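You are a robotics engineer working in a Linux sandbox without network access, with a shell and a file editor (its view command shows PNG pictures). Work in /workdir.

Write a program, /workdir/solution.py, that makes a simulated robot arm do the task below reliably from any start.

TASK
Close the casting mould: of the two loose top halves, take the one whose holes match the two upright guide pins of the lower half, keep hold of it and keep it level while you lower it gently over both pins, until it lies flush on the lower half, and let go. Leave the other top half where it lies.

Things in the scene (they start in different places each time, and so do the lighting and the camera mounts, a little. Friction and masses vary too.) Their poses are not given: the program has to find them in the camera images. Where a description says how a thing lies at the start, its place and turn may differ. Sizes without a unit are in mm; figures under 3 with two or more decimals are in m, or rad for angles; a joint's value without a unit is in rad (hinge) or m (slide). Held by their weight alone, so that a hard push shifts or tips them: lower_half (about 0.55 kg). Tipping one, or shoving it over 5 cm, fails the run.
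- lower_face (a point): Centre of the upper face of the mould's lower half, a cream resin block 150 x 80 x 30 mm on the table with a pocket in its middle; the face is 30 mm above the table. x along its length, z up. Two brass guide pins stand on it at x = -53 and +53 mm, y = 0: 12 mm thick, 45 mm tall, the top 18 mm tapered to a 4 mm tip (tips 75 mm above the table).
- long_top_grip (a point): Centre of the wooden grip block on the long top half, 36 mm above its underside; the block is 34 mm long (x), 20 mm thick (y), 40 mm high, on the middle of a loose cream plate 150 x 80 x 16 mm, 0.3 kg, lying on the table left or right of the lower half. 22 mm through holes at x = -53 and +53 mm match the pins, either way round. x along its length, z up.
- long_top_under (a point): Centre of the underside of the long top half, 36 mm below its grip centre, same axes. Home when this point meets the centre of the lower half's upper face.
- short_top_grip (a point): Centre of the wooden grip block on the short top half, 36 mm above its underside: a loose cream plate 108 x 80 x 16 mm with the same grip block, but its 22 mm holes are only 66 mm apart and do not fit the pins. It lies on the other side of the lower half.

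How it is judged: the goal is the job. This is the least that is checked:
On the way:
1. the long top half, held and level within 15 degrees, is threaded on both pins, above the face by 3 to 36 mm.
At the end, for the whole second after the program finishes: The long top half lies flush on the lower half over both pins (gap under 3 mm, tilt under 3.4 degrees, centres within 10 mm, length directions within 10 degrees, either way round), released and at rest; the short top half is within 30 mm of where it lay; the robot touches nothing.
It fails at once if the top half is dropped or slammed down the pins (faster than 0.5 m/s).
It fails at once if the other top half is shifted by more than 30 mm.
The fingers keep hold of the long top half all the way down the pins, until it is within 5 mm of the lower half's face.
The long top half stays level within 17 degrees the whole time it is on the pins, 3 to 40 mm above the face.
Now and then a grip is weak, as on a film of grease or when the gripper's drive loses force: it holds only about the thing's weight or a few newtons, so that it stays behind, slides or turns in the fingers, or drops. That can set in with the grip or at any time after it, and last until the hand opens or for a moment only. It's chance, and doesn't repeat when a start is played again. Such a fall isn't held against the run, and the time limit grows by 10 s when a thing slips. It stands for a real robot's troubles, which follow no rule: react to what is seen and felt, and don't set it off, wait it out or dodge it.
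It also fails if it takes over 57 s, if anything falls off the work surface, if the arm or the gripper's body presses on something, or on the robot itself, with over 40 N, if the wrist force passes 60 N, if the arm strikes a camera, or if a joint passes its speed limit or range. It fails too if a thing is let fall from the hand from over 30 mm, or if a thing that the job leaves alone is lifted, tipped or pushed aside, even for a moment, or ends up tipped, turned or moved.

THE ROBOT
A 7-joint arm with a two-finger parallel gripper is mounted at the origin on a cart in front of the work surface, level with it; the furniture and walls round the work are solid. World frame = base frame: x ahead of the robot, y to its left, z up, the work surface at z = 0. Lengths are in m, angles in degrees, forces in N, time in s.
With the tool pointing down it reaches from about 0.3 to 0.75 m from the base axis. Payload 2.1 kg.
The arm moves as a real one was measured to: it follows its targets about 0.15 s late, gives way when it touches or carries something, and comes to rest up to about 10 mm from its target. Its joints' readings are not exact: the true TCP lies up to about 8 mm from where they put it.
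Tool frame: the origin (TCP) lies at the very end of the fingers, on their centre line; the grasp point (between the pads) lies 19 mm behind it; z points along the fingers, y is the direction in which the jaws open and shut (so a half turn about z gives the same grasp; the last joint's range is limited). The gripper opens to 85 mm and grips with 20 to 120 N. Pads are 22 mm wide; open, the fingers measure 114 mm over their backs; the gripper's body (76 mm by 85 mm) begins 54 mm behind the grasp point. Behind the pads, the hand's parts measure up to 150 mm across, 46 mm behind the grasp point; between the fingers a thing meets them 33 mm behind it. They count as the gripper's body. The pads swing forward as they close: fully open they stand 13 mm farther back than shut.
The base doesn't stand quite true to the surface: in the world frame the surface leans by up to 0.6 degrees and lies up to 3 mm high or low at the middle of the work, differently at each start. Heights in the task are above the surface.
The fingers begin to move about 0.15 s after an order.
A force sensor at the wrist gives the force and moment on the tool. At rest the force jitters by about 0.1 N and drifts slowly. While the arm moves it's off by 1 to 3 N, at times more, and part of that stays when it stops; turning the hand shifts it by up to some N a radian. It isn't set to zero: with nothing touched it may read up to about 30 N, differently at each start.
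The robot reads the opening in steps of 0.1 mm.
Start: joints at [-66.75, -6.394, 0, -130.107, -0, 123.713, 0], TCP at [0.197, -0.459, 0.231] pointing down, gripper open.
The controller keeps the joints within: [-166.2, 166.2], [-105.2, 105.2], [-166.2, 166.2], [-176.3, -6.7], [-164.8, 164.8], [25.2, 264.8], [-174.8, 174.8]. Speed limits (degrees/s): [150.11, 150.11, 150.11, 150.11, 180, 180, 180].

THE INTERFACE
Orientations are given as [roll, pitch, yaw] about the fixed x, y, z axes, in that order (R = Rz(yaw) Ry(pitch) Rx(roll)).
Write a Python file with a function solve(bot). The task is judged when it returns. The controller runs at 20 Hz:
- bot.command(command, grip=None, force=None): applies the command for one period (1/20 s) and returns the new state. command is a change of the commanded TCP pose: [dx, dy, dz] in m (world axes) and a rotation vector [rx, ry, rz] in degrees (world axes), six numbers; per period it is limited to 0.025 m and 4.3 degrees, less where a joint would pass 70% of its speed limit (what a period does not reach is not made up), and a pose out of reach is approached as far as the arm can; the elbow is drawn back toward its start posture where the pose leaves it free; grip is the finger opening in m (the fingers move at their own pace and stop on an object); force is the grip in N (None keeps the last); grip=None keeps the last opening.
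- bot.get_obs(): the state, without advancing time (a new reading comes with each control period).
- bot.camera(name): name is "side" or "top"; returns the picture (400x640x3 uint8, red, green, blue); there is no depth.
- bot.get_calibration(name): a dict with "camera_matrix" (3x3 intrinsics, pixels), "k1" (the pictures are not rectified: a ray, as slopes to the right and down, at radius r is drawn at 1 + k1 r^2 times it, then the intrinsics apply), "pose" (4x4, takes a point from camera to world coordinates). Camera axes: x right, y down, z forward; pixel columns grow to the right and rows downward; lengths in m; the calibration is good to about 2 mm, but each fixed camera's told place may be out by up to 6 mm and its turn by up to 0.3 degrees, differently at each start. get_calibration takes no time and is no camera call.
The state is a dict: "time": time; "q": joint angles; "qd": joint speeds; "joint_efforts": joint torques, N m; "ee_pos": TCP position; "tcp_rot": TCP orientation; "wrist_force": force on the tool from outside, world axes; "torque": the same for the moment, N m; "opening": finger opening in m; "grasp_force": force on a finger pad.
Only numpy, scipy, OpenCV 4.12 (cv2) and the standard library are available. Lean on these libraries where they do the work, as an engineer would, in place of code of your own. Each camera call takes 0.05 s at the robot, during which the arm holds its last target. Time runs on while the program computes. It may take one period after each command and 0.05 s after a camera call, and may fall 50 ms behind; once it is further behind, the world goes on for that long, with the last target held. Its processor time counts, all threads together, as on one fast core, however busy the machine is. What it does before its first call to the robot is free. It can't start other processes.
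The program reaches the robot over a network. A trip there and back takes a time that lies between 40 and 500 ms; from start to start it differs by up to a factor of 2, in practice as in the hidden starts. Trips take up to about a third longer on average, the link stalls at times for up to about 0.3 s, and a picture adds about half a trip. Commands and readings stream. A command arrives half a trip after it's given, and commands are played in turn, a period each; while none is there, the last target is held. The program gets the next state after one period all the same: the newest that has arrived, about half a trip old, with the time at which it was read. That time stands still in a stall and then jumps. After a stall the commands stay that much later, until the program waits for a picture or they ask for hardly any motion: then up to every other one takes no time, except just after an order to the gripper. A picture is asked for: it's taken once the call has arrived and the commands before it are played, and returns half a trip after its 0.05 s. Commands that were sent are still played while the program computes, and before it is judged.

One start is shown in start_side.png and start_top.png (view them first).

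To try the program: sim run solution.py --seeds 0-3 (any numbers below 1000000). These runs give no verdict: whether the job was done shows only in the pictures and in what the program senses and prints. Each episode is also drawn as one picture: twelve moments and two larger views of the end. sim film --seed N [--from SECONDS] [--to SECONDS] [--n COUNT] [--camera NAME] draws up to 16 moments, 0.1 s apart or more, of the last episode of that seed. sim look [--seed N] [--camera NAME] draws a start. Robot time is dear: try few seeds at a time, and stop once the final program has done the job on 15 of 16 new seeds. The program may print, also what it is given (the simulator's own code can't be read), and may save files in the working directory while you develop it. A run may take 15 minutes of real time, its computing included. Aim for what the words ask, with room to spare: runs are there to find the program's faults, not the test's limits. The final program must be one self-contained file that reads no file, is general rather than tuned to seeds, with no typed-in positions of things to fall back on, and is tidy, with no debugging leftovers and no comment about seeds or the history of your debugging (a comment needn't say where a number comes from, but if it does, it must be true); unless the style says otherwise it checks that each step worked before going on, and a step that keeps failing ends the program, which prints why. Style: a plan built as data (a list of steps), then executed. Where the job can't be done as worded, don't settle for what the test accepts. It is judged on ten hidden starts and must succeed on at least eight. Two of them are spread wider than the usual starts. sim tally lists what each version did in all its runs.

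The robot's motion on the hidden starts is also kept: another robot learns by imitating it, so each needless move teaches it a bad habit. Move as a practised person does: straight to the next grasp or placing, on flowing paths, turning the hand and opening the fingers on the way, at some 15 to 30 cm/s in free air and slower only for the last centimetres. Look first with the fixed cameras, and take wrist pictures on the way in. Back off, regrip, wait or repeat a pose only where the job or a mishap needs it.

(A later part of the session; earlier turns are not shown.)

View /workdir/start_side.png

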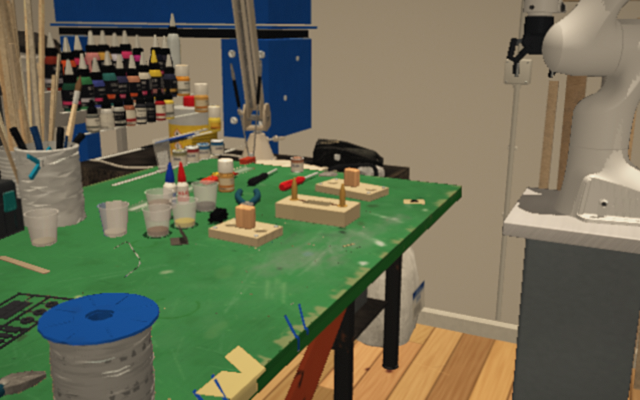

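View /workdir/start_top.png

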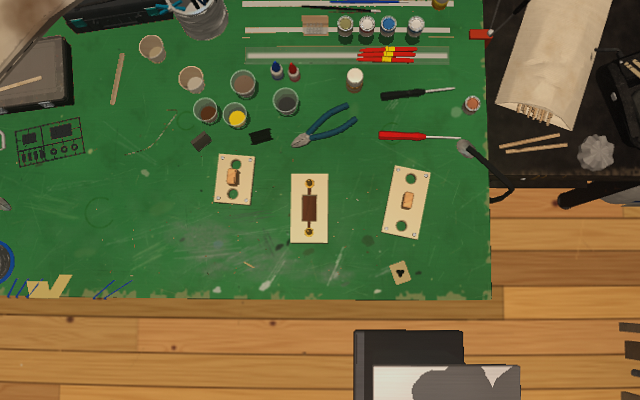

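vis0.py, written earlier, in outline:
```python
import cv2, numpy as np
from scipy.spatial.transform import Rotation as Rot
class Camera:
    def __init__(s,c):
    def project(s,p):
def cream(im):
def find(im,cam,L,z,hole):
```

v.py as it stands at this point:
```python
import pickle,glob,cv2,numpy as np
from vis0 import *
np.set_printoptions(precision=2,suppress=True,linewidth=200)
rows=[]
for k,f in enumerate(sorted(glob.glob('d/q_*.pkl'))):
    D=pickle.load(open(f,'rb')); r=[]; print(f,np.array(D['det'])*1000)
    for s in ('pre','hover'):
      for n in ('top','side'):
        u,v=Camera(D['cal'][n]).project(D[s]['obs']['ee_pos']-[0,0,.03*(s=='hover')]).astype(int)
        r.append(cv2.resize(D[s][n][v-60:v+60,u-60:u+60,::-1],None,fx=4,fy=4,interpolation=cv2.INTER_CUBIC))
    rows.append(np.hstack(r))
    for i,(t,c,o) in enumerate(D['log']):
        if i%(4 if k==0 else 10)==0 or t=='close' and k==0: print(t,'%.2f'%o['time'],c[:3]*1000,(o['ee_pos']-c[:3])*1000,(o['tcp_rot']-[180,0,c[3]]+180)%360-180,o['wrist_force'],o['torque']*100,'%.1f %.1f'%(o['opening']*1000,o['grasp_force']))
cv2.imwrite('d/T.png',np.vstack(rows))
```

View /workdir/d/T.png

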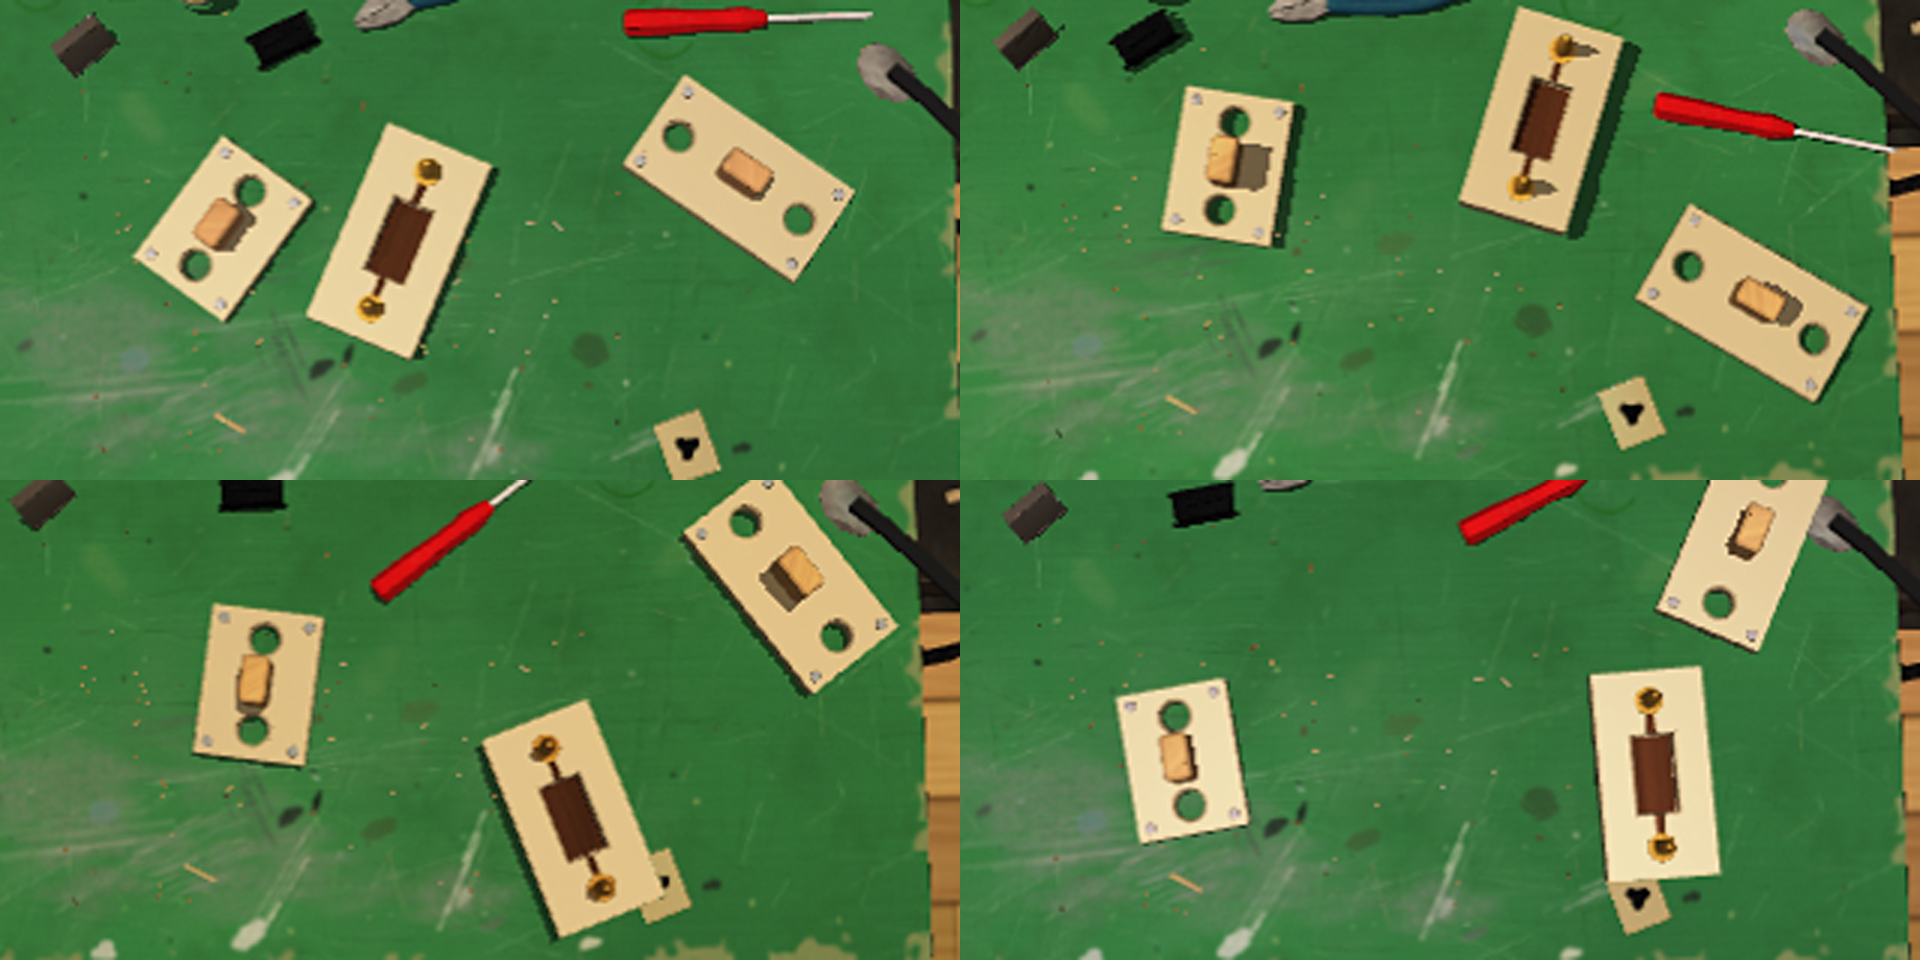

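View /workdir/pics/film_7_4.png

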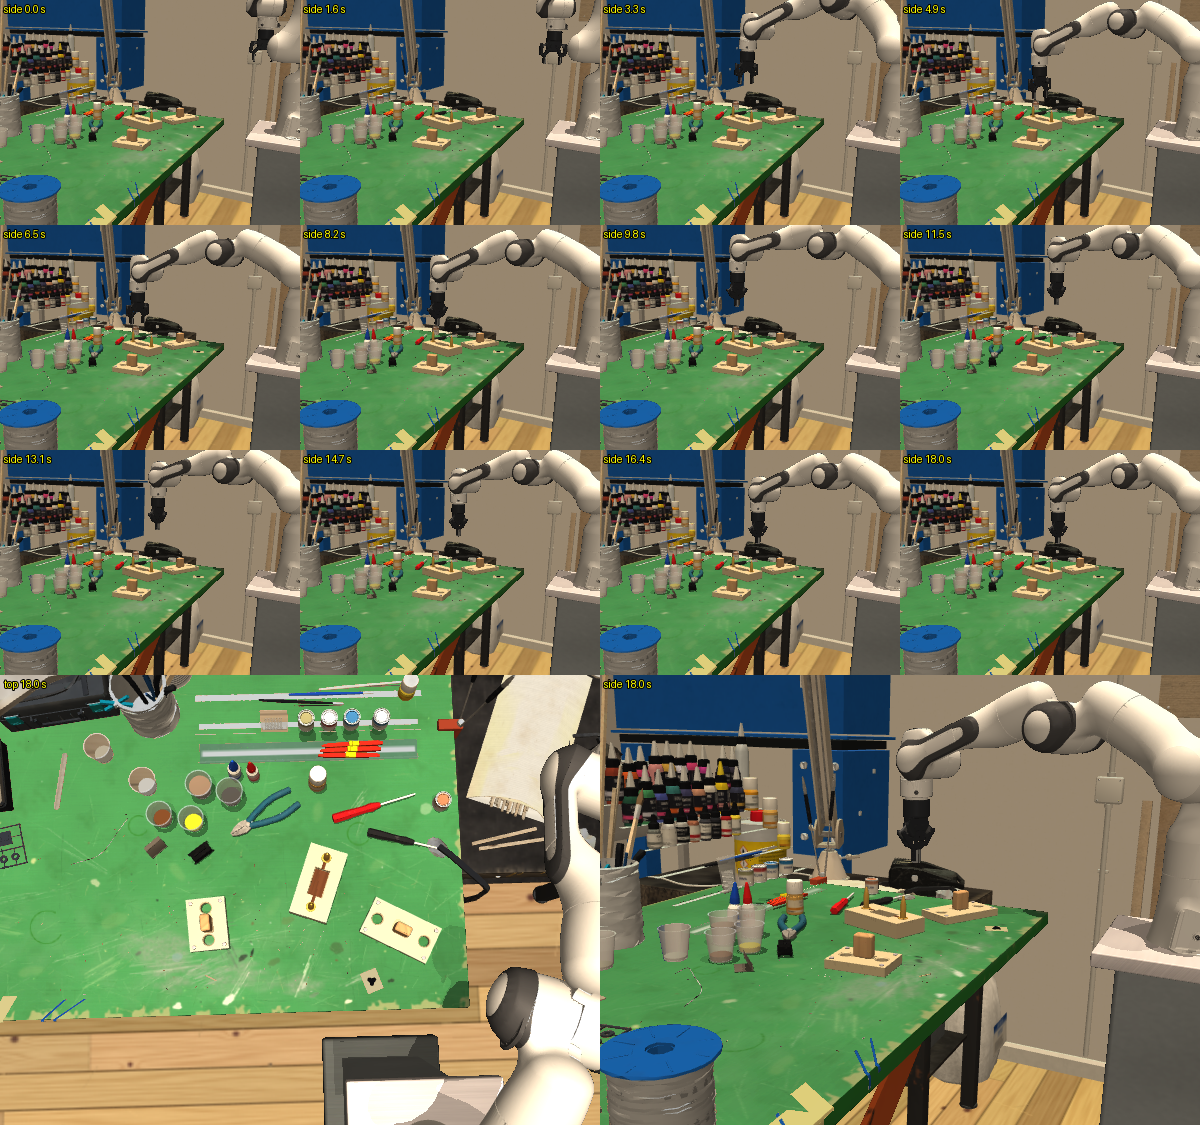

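```bash
cd /workdir; for s in $(seq 4 27); do p=$(sim look --seed $s --camera top | awk '{print $2}'); cp $p d/look_$s.png; done
cat > v.py <<'E'
import pickle,glob,cv2,numpy as np
from vis0 import *
L=[cv2.imread(f'd/look_{s}.png')[90:310,170:490] for s in range(4,28)]
cv2.imwrite('d/S.png',np.vstack([np.hstack(L[i:i+6]) for i in range(0,24,6)]))
D=pickle.load(open('d/q_0.3475.pkl','rb')); rows=[]
for n in ('top','side'):
    r=[]
    for s in ('pre','lift','hover','seat'):
        u,v=Camera(D['cal'][n]).project(D[s]['obs']['ee_pos']).astype(int)
        r.append(cv2.resize(D[s][n][v-60:v+60,u-60:u+60,::-1],None,fx=4,fy=4,interpolation=cv2.INTER_CUBIC))
    rows.append(np.hstack(r))
cv2.imwrite('d/T.png',np.vstack(rows))
E
python3 v.py
```

View /workdir/d/T.png

View /workdir/d/S.png

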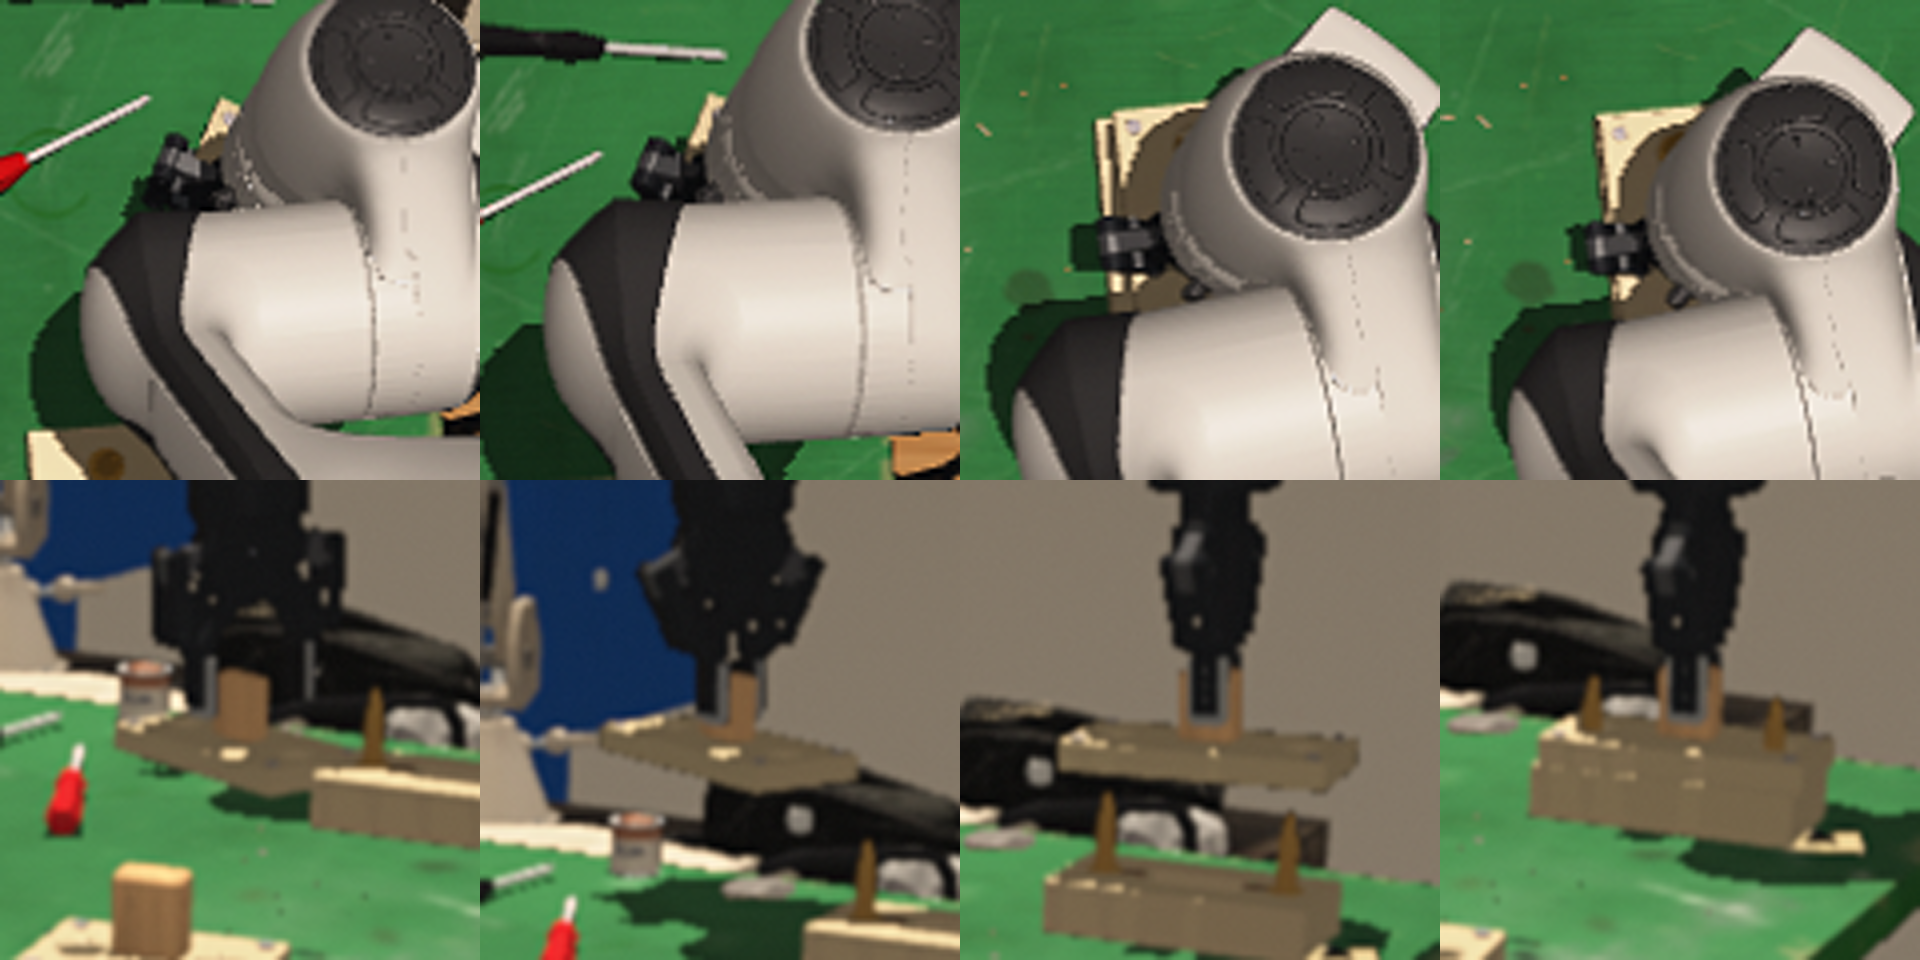

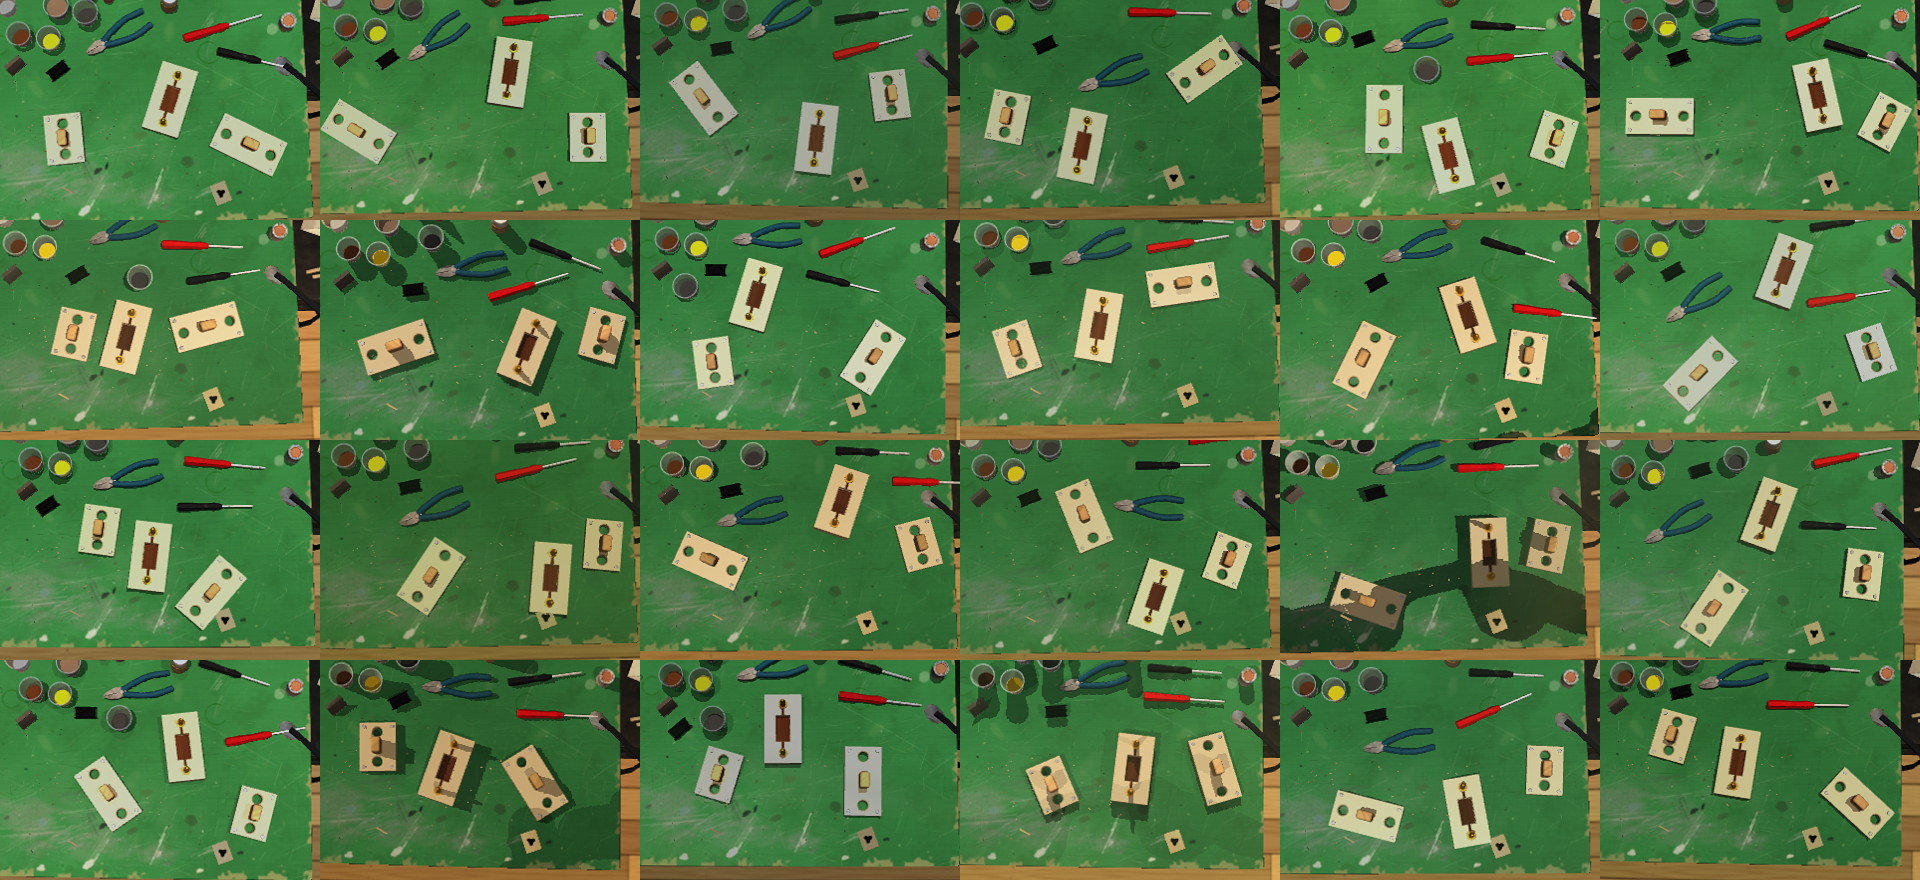

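```bash
cd /workdir; cat > cap.py <<'E'
import pickle,glob,cv2,numpy as np
from vis0 import *
from scipy.optimize import least_squares
from scipy.ndimage import map_coordinates as mc
np.set_printoptions(precision=2,suppress=True,linewidth=200)
th=np.linspace(0,2*np.pi,72,endpoint=False)
def ring(o,p,dr=0,d=(0,0)):
    H,r,cx,cy,tilt=p
    R=Rot.from_euler('xyz',o['tcp_rot'],degrees=True)*Rot.from_euler('z',-o['q'][6],degrees=True)
    P=Rot.from_euler('y',tilt).apply(np.c_[np.cos(th),np.sin(th),0*th]*np.reshape(r+dr,(-1,1)))+[cx,cy,-H]
    return R.apply(P)+o['ee_pos']+[*d,0]
def collect(items,p0):
  obs=[];ims=[]
  for k,cam,im,o in items:
    g=np.log(cv2.cvtColor(im,cv2.COLOR_RGB2GRAY)+15.)
    a=cam.project(ring(o,p0,-.002)); b=cam.project(ring(o,p0,.002))
    S=np.mgrid[-25:26,-25:26].reshape(2,-1).T
    f=lambda P:mc(g,[P[...,1],P[...,0]],order=1,mode='nearest')
    sc=np.tanh(2*(f(b+S[:,None])-f(a+S[:,None]))).mean(1); s=S[sc.argmax()]
    if b[:,0].max()>630 or sc.max()<.4: print('skip',k,sc.max()); continue
    g=np.exp(g)
    drs=np.arange(-.005,.005,.0001); P=np.array([cam.project(ring(o,p0,x))+s for x in drs]); v=f(P); gr=v[12:]-v[:-12]
    E=P[gr.argmax(0)+6,np.arange(72)]; obs.append((k,cam,o,E))
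    c=E.mean(0).astype(int); cr=cv2.resize(cv2.getRectSubPix(im,(81,81),tuple(map(float,c))),None,fx=4,fy=4,interpolation=2)[...,::-1].copy()
    for e in E: cv2.circle(cr,tuple(((e-c+40.5)*4).astype(int)),1,(0,0,255))
    ims.append(cr)
  return obs,ims
def solve(obs,p0):
  n=max(o[0] for o in obs)+1
  def res(x):
    out=[]
    for k,cam,o,E in obs:
        P=cam.project(ring(o,x[:5],0,x[5+2*k:7+2*k])); c,ax,an=cv2.fitEllipse((P-E.mean(0)).astype(np.float32)); an=np.radians(an)
        q=(E-E.mean(0)-c)@np.array([[np.cos(an),-np.sin(an)],[np.sin(an),np.cos(an)]])/ax*2
        out.append((np.linalg.norm(q,axis=1)-1)*23)
    return np.r_[np.concatenate(out),x[5:]*100]
  r=least_squares(lambda x:res(x-1),np.r_[p0,np.zeros(2*n)]+1,loss='soft_l1',f_scale=.5,diff_step=1e-5)
  print(r.x*1000,np.median(abs(r.fun))); return r.x[:5]
if __name__=='__main__':
  items=[]
  for k,f in enumerate(sorted(glob.glob('d/q_*.pkl'))):
    D=pickle.load(open(f,'rb'))
    for s in ('pre','lift','hover','seat'): items.append((k,Camera(D['cal']['top']),D[s]['top'],D[s]['obs']))
  p=[.36,.035,0,0,0]
  for i in range(3):
    obs,ims=collect(items,p); p=solve(obs,p)
  cv2.imwrite('d/T.png',np.hstack(ims[:6]))
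E
python3 cap.py
```

View /workdir/d/T.png

```text
skip 0 0.3587882338610943
skip 0 0.21930383958562588
skip 2 0.3547985539425581
skip 2 0.3404582718843929
skip 2 0.13817509842490297
skip 2 0.16017044221354826
[1360.2  1033.93  994.24 1003.79  991.61  999.68 1005.77 1004.66 1000.29] 0.47983908976409984
skip 0 0.07135733958473268
skip 0 0.06262166430836821
skip 0 0.055655001214010937
skip 0 0.04868602498108486
skip 1 0.06312089481269358
skip 1 0.04825079771408177
skip 1 0.06063073305532004
skip 1 0.05501364728089139
skip 2 0.07449412841044806
skip 2 0.0843846696413297
skip 2 0.06426771076464839
skip 2 0.0536953820449895
Traceback (most recent call last):
  File "/workdir/cap.py", line 46, in <module>
    obs,ims=collect(items,p); p=solve(obs,p)
                                ~~~~~^^^^^^^
  File "/workdir/cap.py", line 29, in solve
    n=max(o[0] for o in obs)+1
      ~~~^^^^^^^^^^^^^^^^^^^
ValueError: max() iterable argument is empty
```

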